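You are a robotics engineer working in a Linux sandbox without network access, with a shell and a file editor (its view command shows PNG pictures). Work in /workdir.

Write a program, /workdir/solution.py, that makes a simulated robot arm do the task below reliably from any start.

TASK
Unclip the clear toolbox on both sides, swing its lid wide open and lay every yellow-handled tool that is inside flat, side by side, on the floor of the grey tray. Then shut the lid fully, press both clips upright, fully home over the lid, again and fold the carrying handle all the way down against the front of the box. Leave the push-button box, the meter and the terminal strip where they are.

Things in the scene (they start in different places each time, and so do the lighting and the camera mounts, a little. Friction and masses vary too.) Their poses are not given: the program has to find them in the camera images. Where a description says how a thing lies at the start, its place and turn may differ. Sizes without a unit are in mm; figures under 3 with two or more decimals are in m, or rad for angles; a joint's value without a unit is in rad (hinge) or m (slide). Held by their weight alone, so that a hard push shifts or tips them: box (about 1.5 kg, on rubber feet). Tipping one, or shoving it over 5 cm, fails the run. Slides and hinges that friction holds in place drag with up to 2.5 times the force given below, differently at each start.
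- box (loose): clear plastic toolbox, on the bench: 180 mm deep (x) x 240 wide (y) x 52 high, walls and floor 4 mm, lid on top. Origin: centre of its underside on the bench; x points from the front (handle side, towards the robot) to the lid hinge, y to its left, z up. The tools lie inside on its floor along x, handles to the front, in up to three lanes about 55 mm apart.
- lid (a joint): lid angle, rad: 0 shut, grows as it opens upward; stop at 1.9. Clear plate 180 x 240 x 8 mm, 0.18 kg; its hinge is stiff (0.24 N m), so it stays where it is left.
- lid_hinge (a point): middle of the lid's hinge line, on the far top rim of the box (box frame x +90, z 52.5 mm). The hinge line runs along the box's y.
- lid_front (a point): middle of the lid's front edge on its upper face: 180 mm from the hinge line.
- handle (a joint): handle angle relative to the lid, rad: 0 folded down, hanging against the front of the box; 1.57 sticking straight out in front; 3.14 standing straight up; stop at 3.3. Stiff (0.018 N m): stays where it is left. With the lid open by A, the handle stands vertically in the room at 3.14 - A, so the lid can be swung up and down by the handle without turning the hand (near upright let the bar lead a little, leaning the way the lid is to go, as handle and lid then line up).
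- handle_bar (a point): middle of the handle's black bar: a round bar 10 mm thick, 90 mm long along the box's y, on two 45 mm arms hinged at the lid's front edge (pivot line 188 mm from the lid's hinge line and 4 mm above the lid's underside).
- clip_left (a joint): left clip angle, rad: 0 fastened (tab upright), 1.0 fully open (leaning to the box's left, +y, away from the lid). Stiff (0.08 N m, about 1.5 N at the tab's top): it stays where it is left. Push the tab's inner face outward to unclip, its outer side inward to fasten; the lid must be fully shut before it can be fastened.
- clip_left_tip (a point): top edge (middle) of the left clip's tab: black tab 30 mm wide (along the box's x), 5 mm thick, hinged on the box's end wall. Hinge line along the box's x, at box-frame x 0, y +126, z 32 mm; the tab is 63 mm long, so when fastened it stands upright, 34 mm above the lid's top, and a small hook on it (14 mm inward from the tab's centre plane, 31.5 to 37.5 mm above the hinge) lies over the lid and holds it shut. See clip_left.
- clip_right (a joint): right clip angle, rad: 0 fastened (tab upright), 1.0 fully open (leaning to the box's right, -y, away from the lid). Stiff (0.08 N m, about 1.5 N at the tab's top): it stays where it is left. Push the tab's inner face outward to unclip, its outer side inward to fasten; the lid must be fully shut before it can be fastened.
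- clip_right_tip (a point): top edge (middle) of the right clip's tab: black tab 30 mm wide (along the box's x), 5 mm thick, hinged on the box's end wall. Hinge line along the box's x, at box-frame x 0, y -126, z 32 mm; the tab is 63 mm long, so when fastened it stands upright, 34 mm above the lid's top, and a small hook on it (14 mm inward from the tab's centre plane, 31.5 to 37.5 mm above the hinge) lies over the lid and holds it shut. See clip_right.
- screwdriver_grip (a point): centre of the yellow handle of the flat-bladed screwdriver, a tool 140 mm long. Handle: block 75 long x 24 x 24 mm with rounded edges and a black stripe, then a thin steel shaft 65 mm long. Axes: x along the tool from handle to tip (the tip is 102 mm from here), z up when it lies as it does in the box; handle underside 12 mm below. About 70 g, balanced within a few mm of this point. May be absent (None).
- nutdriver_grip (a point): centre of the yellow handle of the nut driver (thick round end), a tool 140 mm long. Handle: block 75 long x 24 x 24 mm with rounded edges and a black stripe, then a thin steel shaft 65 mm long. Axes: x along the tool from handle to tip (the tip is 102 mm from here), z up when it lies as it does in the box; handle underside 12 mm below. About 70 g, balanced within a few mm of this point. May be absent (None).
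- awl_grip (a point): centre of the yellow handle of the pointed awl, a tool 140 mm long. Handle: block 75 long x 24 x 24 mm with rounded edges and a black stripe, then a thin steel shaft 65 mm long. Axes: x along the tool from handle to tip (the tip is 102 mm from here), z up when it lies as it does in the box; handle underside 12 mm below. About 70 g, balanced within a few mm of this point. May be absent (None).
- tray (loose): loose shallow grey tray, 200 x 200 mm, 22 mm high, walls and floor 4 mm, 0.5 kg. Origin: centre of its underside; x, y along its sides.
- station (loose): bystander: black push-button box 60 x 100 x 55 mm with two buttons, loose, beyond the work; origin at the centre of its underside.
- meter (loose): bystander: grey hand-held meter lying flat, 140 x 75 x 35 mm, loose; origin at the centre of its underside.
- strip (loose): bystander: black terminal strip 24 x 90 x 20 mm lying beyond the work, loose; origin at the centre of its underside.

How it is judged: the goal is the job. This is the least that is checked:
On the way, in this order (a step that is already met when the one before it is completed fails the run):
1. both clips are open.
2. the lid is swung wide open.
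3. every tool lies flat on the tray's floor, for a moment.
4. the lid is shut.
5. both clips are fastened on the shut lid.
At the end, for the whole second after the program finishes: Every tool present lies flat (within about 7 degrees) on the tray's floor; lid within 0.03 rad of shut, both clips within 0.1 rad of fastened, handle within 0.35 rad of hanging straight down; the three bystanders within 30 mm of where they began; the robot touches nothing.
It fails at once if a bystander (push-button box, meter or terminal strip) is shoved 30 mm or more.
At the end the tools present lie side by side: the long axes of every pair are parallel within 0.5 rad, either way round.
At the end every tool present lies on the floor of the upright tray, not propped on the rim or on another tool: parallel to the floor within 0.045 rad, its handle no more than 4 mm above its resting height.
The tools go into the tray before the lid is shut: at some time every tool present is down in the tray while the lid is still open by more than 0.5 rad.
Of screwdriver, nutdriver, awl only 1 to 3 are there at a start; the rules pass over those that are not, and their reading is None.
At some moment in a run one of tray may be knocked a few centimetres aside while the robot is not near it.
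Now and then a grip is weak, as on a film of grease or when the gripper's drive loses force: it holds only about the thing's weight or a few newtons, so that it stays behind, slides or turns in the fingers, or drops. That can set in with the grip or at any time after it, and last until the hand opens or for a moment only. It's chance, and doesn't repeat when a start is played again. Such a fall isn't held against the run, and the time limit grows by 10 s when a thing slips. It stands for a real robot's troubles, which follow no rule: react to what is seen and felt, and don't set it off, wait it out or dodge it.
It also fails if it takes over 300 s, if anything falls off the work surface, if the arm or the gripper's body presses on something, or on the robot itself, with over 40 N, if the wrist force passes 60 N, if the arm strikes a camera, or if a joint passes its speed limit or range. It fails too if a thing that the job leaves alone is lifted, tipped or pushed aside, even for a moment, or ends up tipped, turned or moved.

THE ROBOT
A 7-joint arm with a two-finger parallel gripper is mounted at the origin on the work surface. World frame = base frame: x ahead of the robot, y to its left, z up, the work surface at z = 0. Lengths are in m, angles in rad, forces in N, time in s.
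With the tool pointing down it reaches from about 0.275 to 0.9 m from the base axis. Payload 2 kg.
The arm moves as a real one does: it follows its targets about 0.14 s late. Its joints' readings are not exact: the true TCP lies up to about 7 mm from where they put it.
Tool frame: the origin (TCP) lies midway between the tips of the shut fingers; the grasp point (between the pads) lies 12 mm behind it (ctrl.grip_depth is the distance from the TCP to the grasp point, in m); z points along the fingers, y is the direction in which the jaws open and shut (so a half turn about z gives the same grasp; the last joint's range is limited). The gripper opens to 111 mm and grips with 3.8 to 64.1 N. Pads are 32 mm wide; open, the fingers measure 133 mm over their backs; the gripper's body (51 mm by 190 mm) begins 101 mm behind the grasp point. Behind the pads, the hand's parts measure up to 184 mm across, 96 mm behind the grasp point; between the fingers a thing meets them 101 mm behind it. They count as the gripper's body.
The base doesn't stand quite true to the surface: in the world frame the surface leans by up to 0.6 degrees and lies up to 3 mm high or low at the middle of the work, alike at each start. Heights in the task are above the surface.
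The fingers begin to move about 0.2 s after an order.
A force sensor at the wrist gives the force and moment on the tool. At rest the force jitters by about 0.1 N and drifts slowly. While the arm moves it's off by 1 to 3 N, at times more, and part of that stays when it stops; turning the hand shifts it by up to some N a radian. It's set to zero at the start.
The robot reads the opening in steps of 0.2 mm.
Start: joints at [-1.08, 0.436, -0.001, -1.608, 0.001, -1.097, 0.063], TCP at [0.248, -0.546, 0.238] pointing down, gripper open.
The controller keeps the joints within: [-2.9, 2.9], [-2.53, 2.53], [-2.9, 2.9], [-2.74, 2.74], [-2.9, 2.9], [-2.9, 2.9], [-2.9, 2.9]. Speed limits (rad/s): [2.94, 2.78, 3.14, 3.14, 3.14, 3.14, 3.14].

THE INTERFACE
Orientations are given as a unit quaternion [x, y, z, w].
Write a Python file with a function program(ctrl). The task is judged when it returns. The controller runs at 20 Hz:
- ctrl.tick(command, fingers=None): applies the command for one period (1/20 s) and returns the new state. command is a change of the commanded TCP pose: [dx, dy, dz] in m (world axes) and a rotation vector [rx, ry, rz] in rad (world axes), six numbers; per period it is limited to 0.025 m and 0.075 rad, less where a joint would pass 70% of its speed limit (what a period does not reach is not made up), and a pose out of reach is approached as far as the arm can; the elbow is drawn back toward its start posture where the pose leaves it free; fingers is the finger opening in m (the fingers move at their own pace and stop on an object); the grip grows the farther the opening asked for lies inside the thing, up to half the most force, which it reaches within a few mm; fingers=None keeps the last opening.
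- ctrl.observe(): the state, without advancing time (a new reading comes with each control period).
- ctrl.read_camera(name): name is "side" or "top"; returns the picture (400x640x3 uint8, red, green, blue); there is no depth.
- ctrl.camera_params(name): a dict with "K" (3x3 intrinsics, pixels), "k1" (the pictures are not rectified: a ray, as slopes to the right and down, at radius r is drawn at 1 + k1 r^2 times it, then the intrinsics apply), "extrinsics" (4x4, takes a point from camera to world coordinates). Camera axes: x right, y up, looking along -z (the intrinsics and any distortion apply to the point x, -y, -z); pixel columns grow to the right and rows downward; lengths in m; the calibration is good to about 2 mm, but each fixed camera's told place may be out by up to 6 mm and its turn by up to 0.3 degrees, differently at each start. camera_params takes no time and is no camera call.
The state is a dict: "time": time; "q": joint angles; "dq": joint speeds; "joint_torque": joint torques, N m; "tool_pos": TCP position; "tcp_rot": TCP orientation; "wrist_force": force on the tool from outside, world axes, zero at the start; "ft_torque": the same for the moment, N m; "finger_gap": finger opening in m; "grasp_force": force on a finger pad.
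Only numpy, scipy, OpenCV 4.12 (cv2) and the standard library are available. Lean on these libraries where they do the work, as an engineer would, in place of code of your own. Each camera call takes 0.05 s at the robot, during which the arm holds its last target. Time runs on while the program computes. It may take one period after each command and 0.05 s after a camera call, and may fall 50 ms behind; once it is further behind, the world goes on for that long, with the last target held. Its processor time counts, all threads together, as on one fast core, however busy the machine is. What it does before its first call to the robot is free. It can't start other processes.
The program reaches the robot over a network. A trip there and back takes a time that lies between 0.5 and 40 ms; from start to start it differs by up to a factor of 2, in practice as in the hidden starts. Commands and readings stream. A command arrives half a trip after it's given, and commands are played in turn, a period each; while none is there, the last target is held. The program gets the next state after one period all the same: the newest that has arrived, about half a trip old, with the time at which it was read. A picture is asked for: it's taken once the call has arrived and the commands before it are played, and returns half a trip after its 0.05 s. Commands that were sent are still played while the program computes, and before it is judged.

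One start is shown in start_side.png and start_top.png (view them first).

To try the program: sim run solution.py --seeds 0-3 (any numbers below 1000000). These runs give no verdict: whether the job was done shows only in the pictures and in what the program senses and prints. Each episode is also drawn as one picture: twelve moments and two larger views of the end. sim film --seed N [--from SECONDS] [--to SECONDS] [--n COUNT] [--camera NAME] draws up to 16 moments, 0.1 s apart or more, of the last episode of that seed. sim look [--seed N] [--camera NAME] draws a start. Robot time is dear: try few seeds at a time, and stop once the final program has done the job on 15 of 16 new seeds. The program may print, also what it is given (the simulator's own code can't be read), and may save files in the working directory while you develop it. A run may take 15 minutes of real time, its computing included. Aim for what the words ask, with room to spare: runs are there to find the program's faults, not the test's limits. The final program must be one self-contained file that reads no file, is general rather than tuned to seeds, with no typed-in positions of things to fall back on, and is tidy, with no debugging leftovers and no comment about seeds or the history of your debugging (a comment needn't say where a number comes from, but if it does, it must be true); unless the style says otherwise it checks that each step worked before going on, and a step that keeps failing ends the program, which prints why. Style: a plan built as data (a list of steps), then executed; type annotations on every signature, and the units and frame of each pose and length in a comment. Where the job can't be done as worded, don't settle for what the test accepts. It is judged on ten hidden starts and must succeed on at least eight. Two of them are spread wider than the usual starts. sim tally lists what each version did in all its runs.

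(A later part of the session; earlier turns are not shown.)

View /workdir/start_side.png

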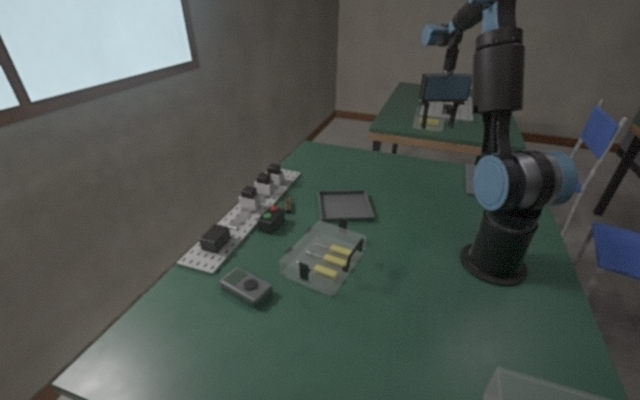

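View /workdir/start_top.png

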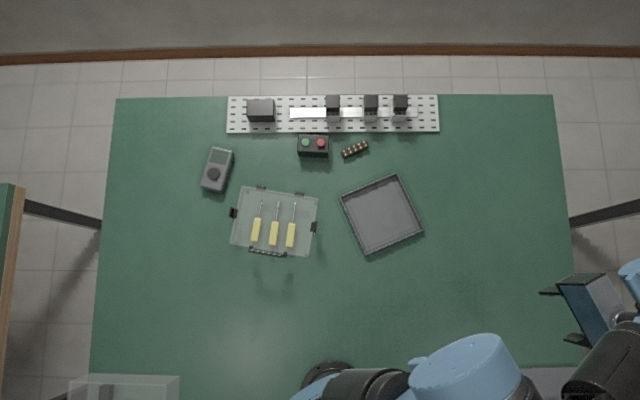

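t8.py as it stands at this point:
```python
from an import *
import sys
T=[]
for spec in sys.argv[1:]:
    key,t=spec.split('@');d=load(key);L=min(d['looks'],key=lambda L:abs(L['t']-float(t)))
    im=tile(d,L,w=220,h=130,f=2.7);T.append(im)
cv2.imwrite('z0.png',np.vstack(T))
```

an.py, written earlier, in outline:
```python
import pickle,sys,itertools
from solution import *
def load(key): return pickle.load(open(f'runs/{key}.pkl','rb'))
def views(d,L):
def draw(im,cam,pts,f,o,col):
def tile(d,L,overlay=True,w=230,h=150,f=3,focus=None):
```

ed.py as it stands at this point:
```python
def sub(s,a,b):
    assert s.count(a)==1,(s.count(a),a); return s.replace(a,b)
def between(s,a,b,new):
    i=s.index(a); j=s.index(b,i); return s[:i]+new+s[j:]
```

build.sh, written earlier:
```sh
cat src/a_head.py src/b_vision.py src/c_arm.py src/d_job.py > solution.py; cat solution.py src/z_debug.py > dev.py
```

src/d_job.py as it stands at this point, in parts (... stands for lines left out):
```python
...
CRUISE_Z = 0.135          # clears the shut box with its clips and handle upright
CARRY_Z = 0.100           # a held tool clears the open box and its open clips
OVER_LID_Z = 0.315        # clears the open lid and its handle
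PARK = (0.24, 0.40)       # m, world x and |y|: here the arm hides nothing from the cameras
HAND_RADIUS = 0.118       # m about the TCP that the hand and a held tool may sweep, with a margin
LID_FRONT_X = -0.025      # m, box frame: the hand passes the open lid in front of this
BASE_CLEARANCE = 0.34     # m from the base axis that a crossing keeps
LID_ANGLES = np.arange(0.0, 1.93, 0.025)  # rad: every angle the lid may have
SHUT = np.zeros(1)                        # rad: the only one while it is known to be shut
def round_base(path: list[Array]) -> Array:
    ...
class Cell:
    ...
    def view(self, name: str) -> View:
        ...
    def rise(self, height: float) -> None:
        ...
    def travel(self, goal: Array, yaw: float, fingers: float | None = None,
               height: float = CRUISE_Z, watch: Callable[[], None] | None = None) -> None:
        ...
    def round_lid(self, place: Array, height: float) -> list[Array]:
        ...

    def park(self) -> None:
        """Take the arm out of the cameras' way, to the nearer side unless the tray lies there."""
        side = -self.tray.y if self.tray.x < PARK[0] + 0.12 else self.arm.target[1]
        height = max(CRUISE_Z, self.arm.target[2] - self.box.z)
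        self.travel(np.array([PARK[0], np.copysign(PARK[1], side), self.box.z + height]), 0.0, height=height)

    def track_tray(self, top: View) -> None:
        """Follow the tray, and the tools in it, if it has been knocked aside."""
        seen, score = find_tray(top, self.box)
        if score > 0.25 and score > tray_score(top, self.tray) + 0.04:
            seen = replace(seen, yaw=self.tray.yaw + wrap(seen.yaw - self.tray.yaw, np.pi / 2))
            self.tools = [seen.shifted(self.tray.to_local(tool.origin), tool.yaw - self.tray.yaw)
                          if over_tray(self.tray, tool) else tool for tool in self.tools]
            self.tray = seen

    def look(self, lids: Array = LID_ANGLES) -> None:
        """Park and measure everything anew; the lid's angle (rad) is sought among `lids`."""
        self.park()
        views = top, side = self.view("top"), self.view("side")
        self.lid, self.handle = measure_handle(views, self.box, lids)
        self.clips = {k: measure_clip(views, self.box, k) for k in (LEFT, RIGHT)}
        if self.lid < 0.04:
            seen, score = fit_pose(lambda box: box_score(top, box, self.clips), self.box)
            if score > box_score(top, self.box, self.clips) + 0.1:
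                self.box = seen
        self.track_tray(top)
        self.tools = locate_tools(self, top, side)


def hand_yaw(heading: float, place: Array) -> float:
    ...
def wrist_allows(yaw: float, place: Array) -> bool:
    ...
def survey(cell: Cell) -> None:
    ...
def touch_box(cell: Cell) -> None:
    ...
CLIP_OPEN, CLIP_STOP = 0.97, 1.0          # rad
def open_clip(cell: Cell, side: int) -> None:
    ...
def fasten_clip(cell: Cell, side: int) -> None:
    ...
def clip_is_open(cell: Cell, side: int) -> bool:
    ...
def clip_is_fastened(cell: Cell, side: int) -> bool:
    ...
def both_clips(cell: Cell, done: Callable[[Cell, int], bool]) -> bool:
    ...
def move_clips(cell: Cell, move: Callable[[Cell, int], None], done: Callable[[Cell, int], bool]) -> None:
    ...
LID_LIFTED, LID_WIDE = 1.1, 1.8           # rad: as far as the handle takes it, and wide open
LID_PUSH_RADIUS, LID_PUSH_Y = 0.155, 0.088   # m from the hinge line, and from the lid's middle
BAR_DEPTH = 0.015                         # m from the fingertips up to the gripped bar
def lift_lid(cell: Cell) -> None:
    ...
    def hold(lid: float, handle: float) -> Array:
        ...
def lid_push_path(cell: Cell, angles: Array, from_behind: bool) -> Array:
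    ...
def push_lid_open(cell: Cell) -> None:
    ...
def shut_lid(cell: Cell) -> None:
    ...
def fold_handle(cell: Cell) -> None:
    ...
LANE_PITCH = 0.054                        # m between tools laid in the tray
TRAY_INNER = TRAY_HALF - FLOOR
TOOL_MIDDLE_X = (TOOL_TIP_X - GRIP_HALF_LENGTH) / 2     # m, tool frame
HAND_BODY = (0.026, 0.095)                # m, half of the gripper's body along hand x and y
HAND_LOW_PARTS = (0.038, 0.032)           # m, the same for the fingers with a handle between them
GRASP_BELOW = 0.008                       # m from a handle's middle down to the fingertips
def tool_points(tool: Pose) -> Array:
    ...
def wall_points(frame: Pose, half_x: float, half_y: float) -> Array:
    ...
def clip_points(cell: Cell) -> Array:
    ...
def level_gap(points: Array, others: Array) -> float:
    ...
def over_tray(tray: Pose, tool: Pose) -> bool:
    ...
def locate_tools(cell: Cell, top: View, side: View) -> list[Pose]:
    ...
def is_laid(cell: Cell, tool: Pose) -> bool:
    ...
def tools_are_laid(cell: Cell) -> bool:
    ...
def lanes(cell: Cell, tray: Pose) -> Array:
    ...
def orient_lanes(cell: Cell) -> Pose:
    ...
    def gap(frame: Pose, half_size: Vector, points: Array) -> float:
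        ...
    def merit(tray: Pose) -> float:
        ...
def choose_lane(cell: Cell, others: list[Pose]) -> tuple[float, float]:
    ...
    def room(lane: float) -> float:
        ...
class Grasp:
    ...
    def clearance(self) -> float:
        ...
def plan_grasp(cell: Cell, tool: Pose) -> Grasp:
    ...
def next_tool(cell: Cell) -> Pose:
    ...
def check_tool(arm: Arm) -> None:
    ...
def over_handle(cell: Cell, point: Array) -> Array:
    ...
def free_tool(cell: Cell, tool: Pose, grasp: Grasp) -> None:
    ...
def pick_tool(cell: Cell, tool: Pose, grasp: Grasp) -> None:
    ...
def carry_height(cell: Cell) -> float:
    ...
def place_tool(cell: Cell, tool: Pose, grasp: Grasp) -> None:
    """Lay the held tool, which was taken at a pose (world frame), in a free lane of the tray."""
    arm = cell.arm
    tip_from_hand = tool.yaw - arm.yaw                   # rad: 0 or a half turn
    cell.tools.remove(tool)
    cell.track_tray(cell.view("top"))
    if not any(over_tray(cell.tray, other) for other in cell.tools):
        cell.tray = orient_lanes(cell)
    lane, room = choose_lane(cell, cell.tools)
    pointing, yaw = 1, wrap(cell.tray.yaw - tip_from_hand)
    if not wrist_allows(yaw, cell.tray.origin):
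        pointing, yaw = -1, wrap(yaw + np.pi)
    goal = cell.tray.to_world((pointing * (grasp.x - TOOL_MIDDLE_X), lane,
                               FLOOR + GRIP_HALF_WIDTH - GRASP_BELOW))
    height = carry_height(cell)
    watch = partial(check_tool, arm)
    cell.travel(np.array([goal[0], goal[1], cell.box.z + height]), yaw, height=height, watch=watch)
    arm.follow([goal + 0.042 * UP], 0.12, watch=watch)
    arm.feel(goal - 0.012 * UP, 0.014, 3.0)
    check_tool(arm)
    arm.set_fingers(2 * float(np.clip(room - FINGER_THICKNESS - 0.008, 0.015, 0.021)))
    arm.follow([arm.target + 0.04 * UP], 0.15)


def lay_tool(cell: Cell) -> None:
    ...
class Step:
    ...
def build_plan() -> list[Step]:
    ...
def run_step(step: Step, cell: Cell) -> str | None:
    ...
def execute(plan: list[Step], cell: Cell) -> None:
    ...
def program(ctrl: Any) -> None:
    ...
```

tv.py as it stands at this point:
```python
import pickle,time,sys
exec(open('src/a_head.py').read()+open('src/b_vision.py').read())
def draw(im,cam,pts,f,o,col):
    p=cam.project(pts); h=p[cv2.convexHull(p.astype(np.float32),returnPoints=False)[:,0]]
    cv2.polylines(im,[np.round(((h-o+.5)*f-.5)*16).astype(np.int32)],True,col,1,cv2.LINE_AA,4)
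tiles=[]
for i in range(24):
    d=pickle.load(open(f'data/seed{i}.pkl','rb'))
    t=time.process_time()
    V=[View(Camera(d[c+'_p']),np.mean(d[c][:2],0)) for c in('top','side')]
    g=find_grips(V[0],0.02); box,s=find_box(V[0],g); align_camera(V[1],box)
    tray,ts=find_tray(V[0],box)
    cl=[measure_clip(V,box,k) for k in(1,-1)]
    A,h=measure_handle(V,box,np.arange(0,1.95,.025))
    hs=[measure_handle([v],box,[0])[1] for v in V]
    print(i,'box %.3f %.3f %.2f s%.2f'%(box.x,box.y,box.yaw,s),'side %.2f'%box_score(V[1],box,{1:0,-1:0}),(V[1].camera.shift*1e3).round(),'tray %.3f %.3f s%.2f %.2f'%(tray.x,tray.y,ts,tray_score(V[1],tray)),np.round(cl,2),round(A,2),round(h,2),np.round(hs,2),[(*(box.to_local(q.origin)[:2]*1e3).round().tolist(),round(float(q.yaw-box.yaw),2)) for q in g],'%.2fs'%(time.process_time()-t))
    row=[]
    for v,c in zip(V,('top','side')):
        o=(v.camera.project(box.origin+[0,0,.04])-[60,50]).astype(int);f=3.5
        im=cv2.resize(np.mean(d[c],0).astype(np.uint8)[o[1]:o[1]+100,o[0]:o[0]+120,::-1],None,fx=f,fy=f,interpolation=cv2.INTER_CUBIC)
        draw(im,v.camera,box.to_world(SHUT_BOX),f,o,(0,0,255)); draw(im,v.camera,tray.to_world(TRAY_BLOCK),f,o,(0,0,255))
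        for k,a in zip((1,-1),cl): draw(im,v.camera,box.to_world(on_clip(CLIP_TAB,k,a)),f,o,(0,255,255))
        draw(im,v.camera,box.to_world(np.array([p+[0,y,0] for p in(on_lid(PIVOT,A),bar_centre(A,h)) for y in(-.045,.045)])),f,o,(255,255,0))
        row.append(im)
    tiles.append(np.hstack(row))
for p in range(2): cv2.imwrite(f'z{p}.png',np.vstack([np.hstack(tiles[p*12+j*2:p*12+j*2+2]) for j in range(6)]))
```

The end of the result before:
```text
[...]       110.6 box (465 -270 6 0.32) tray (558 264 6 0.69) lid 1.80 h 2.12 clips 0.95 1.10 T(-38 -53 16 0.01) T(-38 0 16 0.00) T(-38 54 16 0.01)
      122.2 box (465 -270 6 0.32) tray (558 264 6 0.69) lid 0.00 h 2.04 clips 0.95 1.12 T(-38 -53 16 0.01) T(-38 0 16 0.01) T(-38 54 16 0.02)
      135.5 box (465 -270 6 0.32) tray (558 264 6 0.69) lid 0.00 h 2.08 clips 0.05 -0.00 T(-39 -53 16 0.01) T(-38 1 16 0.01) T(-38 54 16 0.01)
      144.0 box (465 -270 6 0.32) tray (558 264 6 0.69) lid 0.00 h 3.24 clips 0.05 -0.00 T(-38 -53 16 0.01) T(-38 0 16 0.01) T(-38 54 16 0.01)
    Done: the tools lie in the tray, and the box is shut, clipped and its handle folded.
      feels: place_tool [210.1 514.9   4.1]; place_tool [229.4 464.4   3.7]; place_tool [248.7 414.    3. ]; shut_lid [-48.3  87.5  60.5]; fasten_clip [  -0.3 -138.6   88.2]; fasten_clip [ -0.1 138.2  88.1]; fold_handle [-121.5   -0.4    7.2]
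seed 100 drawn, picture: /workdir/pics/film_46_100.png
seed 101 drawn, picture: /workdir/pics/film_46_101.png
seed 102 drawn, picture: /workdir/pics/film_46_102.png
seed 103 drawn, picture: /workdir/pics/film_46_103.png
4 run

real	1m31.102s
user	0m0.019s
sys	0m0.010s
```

```bash
cd /workdir; python3 an.py 0.338551 | grep tool; python3 t8.py 0.338551@42 0.338551@59 0.338551@76; sim film --seed 102 --from 49 --to 58 --n 16 --camera side; python3 - <<'E'
from an import *
d=load('0.338551')
for l in d['log']:
    t=l[2]['time']
    if l[0]=='place_tool' and int(round(t*20))%5==0: print('%.2f'%t,(l[2]['tool_pos']*1e3).round(),round(l[2]['finger_gap']*1e3,1),round(l[2]['grasp_force'],1),l[2]['wrist_force'])
E
```

View /workdir/z0.png

```text
pick_tool      43.6-50.5 [-1.43 -1.72 -1.89] [1.29 1.88 1.7 ] dq [0.89 0.39 0.2  0.24 0.07 0.52 1.37] q7 1.1
place_tool     50.8-57.1 [-1.36 -2.34 -1.02] [ 0.9   5.86 34.64] dq [0.61 0.25 0.3  0.17 0.2  0.26 0.17] q7 0.1
pick_tool      59.8-67.3 [-1.46 -2.19 -2.2 ] [1.54 1.59 3.26] dq [0.93 0.41 0.26 0.51 0.12 0.52 0.99] q7 1.0
place_tool     67.6-73.9 [-2.21 -2.22 -0.97] [ 0.87  5.23 29.17] dq [0.58 0.23 0.28 0.3  0.19 0.25 0.24] q7 0.3
picture: /workdir/pics/part_1_102.png
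50.99 [485. 108. 102.] 24.0 32.0 [-0.81  1.51 -1.4 ]
51.24 [481.  26. 102.] 24.0 32.0 [-0.57 -0.23  0.38]
51.49 [476. -66. 103.] 24.0 32.0 [-0.12 -0.14 -1.08]
51.74 [ 470. -145.  102.] 24.0 32.0 [-0.45 -2.38 -0.6 ]
51.99 [ 471. -153.  102.] 24.0 32.0 [ 0.02 -0.15 -0.73]
52.24 [ 473. -153.   98.] 24.0 32.0 [0.04 0.1  0.29]
52.49 [ 471. -154.   70.] 24.0 32.0 [-0.6   0.05 -1.24]
52.74 [ 470. -154.   52.] 24.0 32.0 [-0.47  0.26 -1.3 ]
52.99 [ 471. -154.   52.] 24.0 32.0 [-0.12 -0.12 -0.57]
53.24 [ 472. -154.   50.] 24.0 32.0 [-0.14 -0.18 -0.59]
53.49 [ 471. -154.   45.] 24.0 32.0 [ 0.27 -0.3  -0.51]
53.74 [ 471. -154.   42.] 24.0 32.0 [-0.16 -0.06 -0.56]
53.99 [ 471. -154.   38.] 24.0 32.0 [-0.24 -0.34 -0.63]
54.24 [ 471. -154.   35.] 24.0 32.0 [-0.04 -0.3  -0.6 ]
54.49 [ 471. -154.   31.] 24.0 32.0 [ 0.13 -0.12 -0.56]
54.74 [ 471. -154.   28.] 24.0 32.0 [-0.3  -0.11 -0.45]
54.99 [ 471. -154.   24.] 24.0 32.0 [-0.37 -0.35 -0.53]
55.24 [ 471. -154.   21.] 24.0 32.0 [-0.62 -0.24 -0.66]
55.49 [ 471. -154.   17.] 24.0 32.0 [-0.01  0.01 -0.67]
55.74 [ 471. -154.   14.] 24.0 32.0 [-0.29 -0.4  -0.75]
55.99 [ 471. -154.   12.] 24.0 32.1 [-2.36  4.86 28.17]
56.24 [ 471. -154.   12.] 24.0 32.0 [-0.22 -0.32 -0.63]
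56.49 [ 471. -154.   13.] 41.3 0.0 [-0.29  0.05  0.24]
56.74 [ 471. -154.   13.] 42.0 0.0 [-0.18 -0.06 -0.5 ]
56.99 [ 470. -154.   30.] 42.0 0.0 [-0.6  -0.39 -0.07]
67.77 [473. 175. 102.] 24.0 32.0 [-1.04  1.72 -0.51]
68.02 [490. 106. 103.] 24.0 32.0 [ 0.46 -0.8  -0.9 ]
68.27 [511.  15. 103.] 24.0 32.0 [-0.46  0.21 -1.41]
68.52 [530. -69. 102.] 24.0 32.0 [-0.04 -2.47 -0.91]
68.77 [534. -90. 101.] 24.0 32.0 [-0.09 -0.39 -1.13]
69.02 [536. -87. 101.] 24.0 32.0 [-0.39 -0.18 -0.44]
69.27 [535. -88.  77.] 24.0 32.0 [-0.57 -0.07 -1.18]
69.52 [534. -89.  53.] 24.0 32.0 [-0.49 -0.33 -1.42]
69.77 [535. -89.  52.] 24.0 32.0 [-0.25  0.01 -1.  ]
70.02 [536. -89.  50.] 24.0 32.0 [-0.37 -0.22 -0.77]
70.27 [536. -89.  46.] 24.0 32.0 [-0.37 -0.16 -0.97]
70.52 [535. -89.  42.] 24.0 32.0 [-0.53 -0.4  -1.06]
70.77 [535. -89.  39.] 24.0 32.0 [-0.13 -0.07 -0.82]
71.02 [535. -89.  35.] 24.0 32.0 [ 0.05 -0.28 -0.68]
71.27 [535. -89.  32.] 24.0 32.0 [-0.09 -0.35 -0.89]
71.52 [535. -89.  28.] 24.0 32.0 [-0.27 -0.1  -0.8 ]
71.77 [535. -89.  25.] 24.0 32.0 [-0.24 -0.08 -0.94]
72.02 [535. -89.  21.] 24.0 32.0 [-0.34 -0.32 -0.94]
72.27 [535. -89.  18.] 24.0 32.0 [-0.3  -0.22 -0.89]
72.52 [535. -89.  14.] 24.0 32.0 [ 0.3  -0.02 -0.76]
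72.77 [535. -89.  11.] 24.0 32.1 [-3.89  4.14 28.31]
73.02 [535. -89.  12.] 24.0 32.0 [-0.13 -0.21 -0.95]
73.27 [536. -89.  13.] 40.2 0.0 [-0.14 -0.44  0.28]
73.52 [536. -89.  13.] 42.0 0.0 [-0.12 -0.26  0.1 ]
73.77 [533. -89.  24.] 42.0 0.0 [-0.31 -0.15 -1.39]
```

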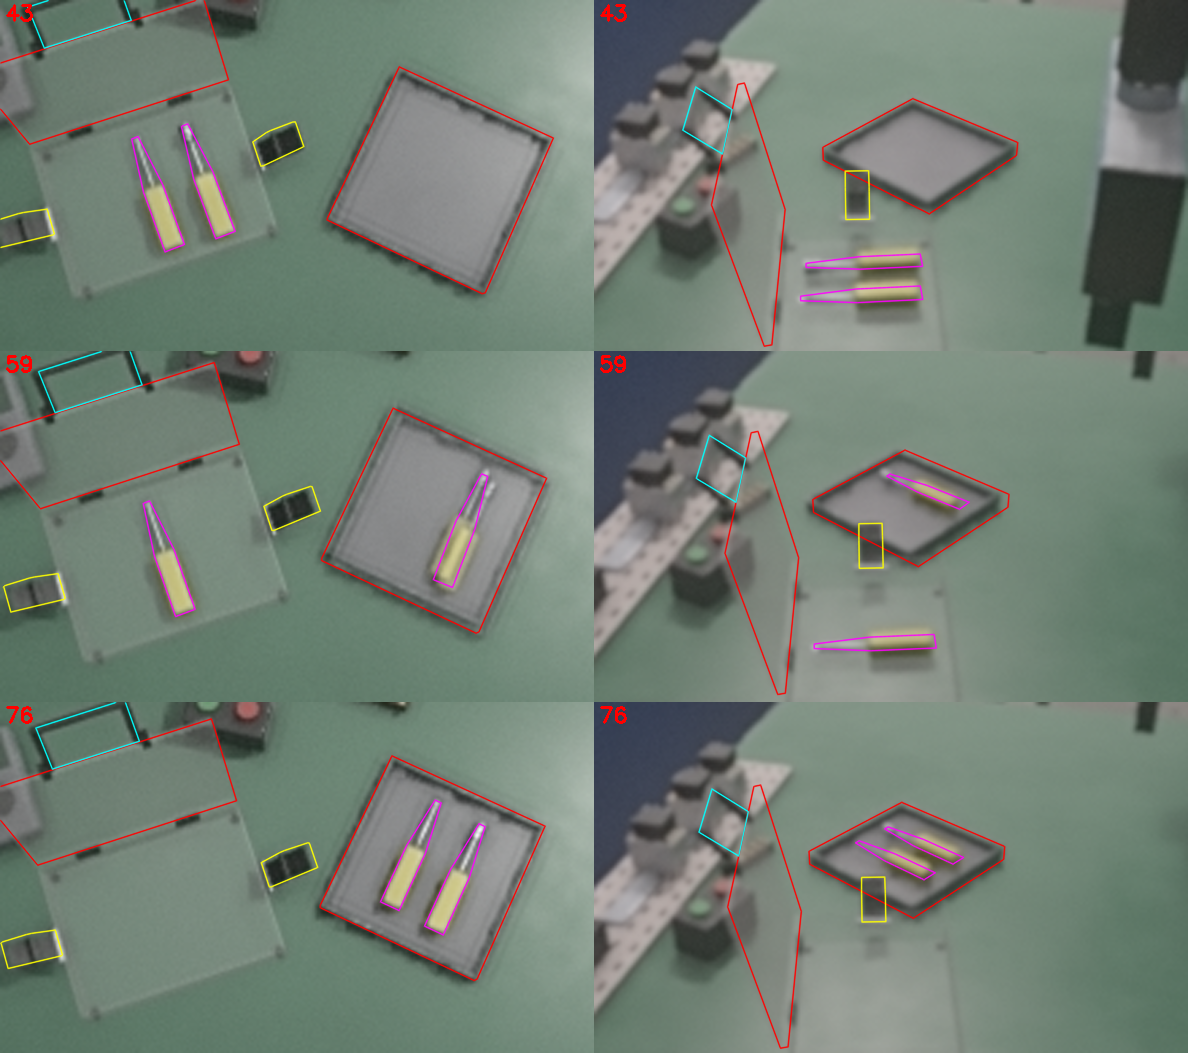

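```bash
cd /workdir; python3 - <<'E'
from ed import *
s=open('src/d_job.py').read()
s=between(s,"    def track_tray(","    def look(",'''    def track_tray(self) -> View:
        """Follow the tray, and the tools in it, if it has been knocked aside; returns the top view."""
        for _ in range(3):
            top = self.view("top")
            seen, score = find_tray(top, self.box)
            if score < max(0.25, tray_score(top, self.tray) + 0.04):
                break
            seen = replace(seen, yaw=self.tray.yaw + wrap(seen.yaw - self.tray.yaw, np.pi / 2))
            self.tools = [seen.shifted(self.tray.to_local(tool.origin), tool.yaw - self.tray.yaw)
                          if over_tray(self.tray, tool) else tool for tool in self.tools]
            self.tray = seen
            self.arm.pause(0.3)                          # it may still be sliding
        return top

''')
s=sub(s,'self.view("top"), self.view("side")\n        self.lid','self.track_tray(), self.view("side")\n        self.lid')
s=sub(s,"        self.track_tray(top)\n","")
s=sub(s,'cell.track_tray(cell.view("top"))','cell.track_tray()')
s=sub(s,"0.014, 3.0)","0.012, 3.0)")
open('src/d_job.py','w').write(s)
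E
sh build.sh; mkdir -p data2; cat > grab2.py <<'E'
import numpy as np, pickle
def program(ctrl):
    d={}
    for c in ('top','side'):
        d[c]=[ctrl.read_camera(c) for _ in range(2)]; d[c+'_p']=ctrl.camera_params(c)
    k='%.6f'%np.array(d['top_p']['extrinsics'])[0,3]
    pickle.dump(d,open('/workdir/data2/%s.pkl'%k,'wb')); print(k)
E
sim run grab2.py --seeds 200-259 | grep -E '^ +0\.' | tr -d ' ' > keys2.txt; cat > tv2.py <<'E'
from an import *
tiles=[]
for i,k in enumerate(open('keys2.txt').read().split()):
    d=pickle.load(open(f'data2/{k}.pkl','rb'))
    V=[View(Camera(d[c+'_p']),np.mean(d[c],0)) for c in('top','side')]
    g=find_grips(V[0],.02);box,s=find_box(V[0],g);tray,ts=find_tray(V[0],box);align_camera(V[1],box)
    cl=[measure_clip(V,box,k) for k in(1,-1)];A,h=measure_handle(V,box,SHUT)
    print(200+i,len(g),'box %.3f %.3f %.2f s%.2f'%(box.x,box.y,box.yaw,s),'side %.2f'%box_score(V[1],box,{1:0,-1:0}),(V[1].camera.shift*1e3).round(),'tray %.3f %.3f s%.2f'%(tray.x,tray.y,ts),(box.to_local(tray.origin)[:2]*1e3).round(),np.round(cl,2),round(h,2))
    o=np.array([165,110]);im=np.mean(d['top'],0).astype(np.uint8)[110:310,165:485,::-1].copy()
    draw(im,V[0].camera,box.to_world(SHUT_BOX),1,o,(0,0,255));draw(im,V[0].camera,tray.to_world(TRAY_BLOCK),1,o,(0,0,255))
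    cv2.putText(im,'%d n=%d'%(200+i,len(g)),(5,190),0,.6,(0,255,255),1);tiles.append(im)
cv2.imwrite('z0.png',np.vstack([np.hstack(tiles[j*6:j*6+6]) for j in range(10)]))
E
python3 tv2.py
```

View /workdir/z0.png

```text
200 3 box 0.549 0.076 0.09 s0.98 side 0.84 [ -2. -14.  -2.] tray 0.522 -0.223 s0.65 [ -55. -295.] [0.02 0.02] 2.84
201 3 box 0.503 0.198 -0.09 s1.04 side 0.85 [-2. -1. -1.] tray 0.518 -0.278 s0.73 [  58. -472.] [0.02 0.02] 3.0
202 3 box 0.578 0.101 0.27 s0.97 side 0.97 [ 3. -8. -5.] tray 0.451 -0.191 s0.76 [-200. -247.] [-0.    0.02] 2.92
203 2 box 0.524 0.270 -0.32 s1.01 side 0.94 [ 2. 11. -2.] tray 0.552 -0.053 s0.76 [ 129. -297.] [0.02 0.02] 2.76
204 3 box 0.589 0.134 0.16 s0.86 side 0.89 [ 5. -7. -2.] tray 0.537 -0.248 s0.70 [-110. -369.] [ 0.02 -0.  ] 2.88
205 2 box 0.571 0.279 0.07 s0.87 side 0.61 [ 4. -4. -3.] tray 0.447 -0.218 s0.77 [-158. -487.] [0.02 0.02] 2.84
206 2 box 0.512 0.268 0.14 s0.91 side 0.87 [ 0.  5. -3.] tray 0.617 -0.171 s0.54 [  44. -450.] [-0.    0.02] 2.84
207 2 box 0.470 0.279 0.13 s0.90 side 0.81 [-6. -7. -4.] tray 0.497 -0.061 s0.69 [ -17. -340.] [0.02 0.05] 3.04
208 2 box 0.494 0.180 0.31 s1.02 side 0.83 [-7. -1. -2.] tray 0.551 -0.096 s0.73 [ -29. -280.] [0.02 0.02] 3.0
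209 2 box 0.568 -0.156 -0.35 s0.81 side 0.83 [ 1. -5. -8.] tray 0.508 0.208 s0.61 [-182.  320.] [0.05 0.02] 2.92
210 1 box 0.558 -0.104 -0.03 s0.85 side 0.72 [-3. -4. -2.] tray 0.522 0.282 s0.72 [-47. 386.] [ 0.05 -0.  ] 2.84
211 2 box 0.526 0.118 -0.39 s1.02 side 0.91 [-2. -3. -3.] tray 0.486 -0.256 s0.75 [ 106. -360.] [0.02 0.02] 2.88
212 1 box 0.562 -0.295 0.03 s0.91 side 0.86 [  2. -13.  -3.] tray 0.583 0.269 s0.52 [ 37. 563.] [ 0.07 -0.1 ] 2.8
213 3 box 0.529 -0.086 0.22 s0.90 side 0.92 [ 3. 15. -2.] tray 0.518 0.271 s0.64 [ 66. 350.] [ 0.07 -0.  ] 2.76
214 2 box 0.441 0.278 0.23 s0.90 side 0.35 [-8. -9. -3.] tray 0.572 -0.097 s0.64 [  42. -395.] [ 0.05 -0.  ] 2.88
215 2 box 0.611 0.085 -0.35 s0.68 side 0.76 [ -4. -10.  -5.] tray 0.488 -0.239 s0.75 [  -5. -346.] [-0.    0.05] 2.76
216 3 box 0.475 0.212 0.19 s0.90 side 0.86 [ 2.  8. -2.] tray 0.501 -0.072 s0.76 [ -28. -284.] [-0.    0.05] 3.04
217 3 box 0.563 0.215 0.27 s1.00 side 0.91 [ 3. 10. -4.] tray 0.483 -0.199 s0.54 [-187. -378.] [0.07 0.02] 2.96
218 1 box 0.524 0.140 -0.09 s0.87 side 0.78 [10. -3. -1.] tray 0.498 -0.222 s0.73 [   5. -363.] [-0.    0.05] 2.92
219 3 box 0.480 -0.261 0.16 s0.92 side 1.02 [ 0.  2. -3.] tray 0.546 0.199 s0.68 [137. 444.] [ 0.07 -0.03] 2.92
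220 2 box 0.565 -0.202 0.36 s0.67 side 0.64 [ 2. 11. -5.] tray 0.637 0.280 s0.59 [237. 426.] [ 0.1  -0.03] 2.76
221 3 box 0.604 0.172 -0.09 s0.87 side 0.84 [-1. -4. -3.] tray 0.442 -0.226 s0.66 [-126. -411.] [0.02 0.02] 3.0
222 3 box 0.611 -0.089 0.43 s0.80 side 0.96 [-1.  1. -2.] tray 0.489 0.253 s0.58 [ 30. 362.] [ 0.1 -0. ] 2.68
223 1 box 0.614 -0.166 0.32 s0.90 side 0.95 [ 1.  3. -4.] tray 0.551 0.136 s0.71 [ 36. 306.] [0.1  0.05] 3.0
224 1 box 0.589 -0.201 -0.04 s0.88 side 0.83 [ 8.  1. -2.] tray 0.478 0.263 s0.62 [-128.  459.] [ 0.07 -0.  ] 2.96
225 2 box 0.484 0.130 -0.46 s0.90 side 0.86 [ 3. -3. -4.] tray 0.485 -0.270 s0.71 [ 179. -359.] [0.02 0.02] 2.96
226 3 box 0.596 0.167 0.28 s0.86 side 0.45 [ 7.  4. -3.] tray 0.629 -0.174 s0.55 [ -61. -337.] [0.05 0.02] 2.84
227 2 box 0.518 -0.130 0.37 s0.83 side 0.91 [-1.  6. -5.] tray 0.500 0.289 s0.66 [135. 396.] [ 0.1 -0. ] 2.68
228 2 box 0.500 0.252 -0.23 s0.89 side 0.20 [8. 0. 1.] tray 0.542 -0.243 s0.45 [ 153. -472.] [0.05 0.02] 2.88
229 1 box 0.487 0.230 -0.29 s0.97 side 0.89 [ 1.  7. -0.] tray 0.612 -0.263 s0.68 [ 260. -437.] [0.02 0.05] 2.92
230 1 box 0.523 -0.182 -0.10 s0.80 side 0.23 [ 22. -10.  -3.] tray 0.609 0.286 s0.73 [ 39. 474.] [ 0.1  -0.03] 2.64
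231 1 box 0.565 -0.197 -0.12 s0.89 side 0.86 [ 3.  3. -1.] tray 0.463 0.196 s0.64 [-148.  379.] [ 0.1 -0. ] 2.76
232 3 box 0.526 -0.269 -0.37 s0.81 side 0.78 [-2. 11. -1.] tray 0.544 0.189 s0.72 [-147.  434.] [ 0.1  -0.03] 2.96
233 2 box 0.556 -0.221 0.21 s0.99 side 1.02 [-2. 14. -3.] tray 0.613 0.211 s0.78 [146. 410.] [ 0.05 -0.  ] 2.88
234 1 box 0.596 0.104 -0.24 s0.99 side 0.93 [ 5. -6. -4.] tray 0.536 -0.221 s0.69 [  19. -329.] [0.02 0.02] 2.76
235 2 box 0.512 -0.248 -0.33 s0.89 side 0.89 [ 6. -1. -2.] tray 0.558 0.042 s0.71 [-49. 289.] [0.07 0.05] 2.76
236 2 box 0.582 -0.226 0.16 s0.93 side 1.01 [-7. 15. -2.] tray 0.582 0.067 s0.64 [ 46. 290.] [ 0.07 -0.  ] 2.72
237 3 box 0.560 0.145 0.05 s0.92 side 0.25 [  9.  -1. -15.] tray 0.643 -0.192 s0.56 [  67. -341.] [ 0.05 -0.03] 3.08
238 3 box 0.492 0.235 -0.07 s0.89 side 0.71 [-4. -7. -1.] tray 0.597 -0.049 s0.71 [ 124. -276.] [-0.03  0.05] 2.96
239 2 box 0.591 0.123 -0.29 s0.87 side 0.41 [  7. -16.  -3.] tray 0.463 -0.161 s0.68 [ -43. -308.] [ 0.05 -0.  ] 2.72
240 2 box 0.552 -0.089 0.16 s0.97 side 0.89 [  1. -12.  -4.] tray 0.451 0.157 s0.69 [-60. 259.] [0.07 0.02] 3.08
241 2 box 0.557 -0.130 0.08 s0.91 side 0.96 [ 0. -1. -3.] tray 0.439 0.165 s0.67 [-95. 304.] [0.02 0.02] 2.84
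242 2 box 0.596 -0.071 -0.24 s0.87 side 0.81 [ 0.  5. -3.] tray 0.629 0.239 s0.48 [-43. 309.] [-0.    0.05] 2.72
243 1 box 0.542 -0.174 -0.07 s0.73 side 0.50 [-9. 13. -3.] tray 0.494 0.232 s0.75 [-76. 402.] [ 0.1  -0.03] 3.0
244 3 box 0.577 -0.107 0.09 s0.91 side 0.90 [  2. -13.  -3.] tray 0.569 0.258 s0.58 [ 24. 365.] [ 0.07 -0.  ] 2.92
245 3 box 0.496 -0.171 -0.25 s0.88 side 0.83 [ 4. 13. -1.] tray 0.659 0.261 s0.69 [ 51. 459.] [0.05 0.02] 3.04
246 3 box 0.582 0.154 -0.20 s0.98 side 0.92 [ 4. 10. -2.] tray 0.550 -0.136 s0.78 [  28. -290.] [-0.    0.05] 3.04
247 3 box 0.461 0.282 0.57 s0.93 side 0.85 [ 2. -3. -4.] tray 0.515 -0.211 s0.70 [-221. -444.] [0.02 0.05] 2.8
248 2 box 0.575 0.257 0.47 s0.82 side 0.93 [ 1.  5. -2.] tray 0.466 -0.255 s0.68 [-330. -406.] [0.02 0.05] 2.96
249 2 box 0.500 -0.271 -0.14 s0.91 side 0.88 [-15.  12.   0.] tray 0.609 0.238 s0.63 [ 35. 519.] [ 0.1 -0. ] 2.76
250 3 box 0.539 0.157 -0.33 s0.97 side 0.88 [ 2. -2. -3.] tray 0.475 -0.192 s0.65 [  52. -351.] [0.02 0.05] 2.92
251 3 box 0.596 0.234 -0.21 s0.89 side 0.27 [ 14. -15.  -5.] tray 0.480 -0.204 s0.59 [ -21. -452.] [0.02 0.02] 3.12
252 3 box 0.542 0.241 0.17 s0.97 side 0.92 [-3.  2. -3.] tray 0.547 -0.210 s0.65 [ -72. -445.] [-0.    0.05] 2.92
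253 3 box 0.531 0.055 -0.36 s0.89 side 0.48 [-4. -3. -6.] tray 0.553 -0.289 s0.43 [ 140. -315.] [0.05 0.02] 2.88
254 1 box 0.600 -0.077 0.04 s0.88 side 0.75 [ 2. 10. -3.] tray 0.605 0.260 s0.43 [ 17. 337.] [0.05 0.02] 2.76
255 1 box 0.515 -0.214 -0.29 s0.95 side 0.92 [ 1. -9. -1.] tray 0.545 0.268 s0.73 [-111.  470.] [0.05 0.02] 3.04
256 1 box 0.515 0.165 -0.19 s0.93 side 0.28 [12. -4. -1.] tray 0.430 -0.149 s0.60 [ -22. -324.] [0.02 0.02] 3.08
257 1 box 0.537 -0.156 0.39 s0.94 side 0.84 [-4.  8. -5.] tray 0.471 0.096 s0.67 [ 36. 258.] [0.1  0.02] 3.0
258 3 box 0.513 -0.255 -0.51 s0.91 side 0.95 [-5. -1. -1.] tray 0.503 0.224 s0.73 [-245.  413.] [0.05 0.02] 2.96
259 2 box 0.505 0.288 0.39 s0.81 side 0.83 [-7. -6. -4.] tray 0.466 -0.197 s0.68 [-220. -434.] [0.05 0.02] 2.76
```

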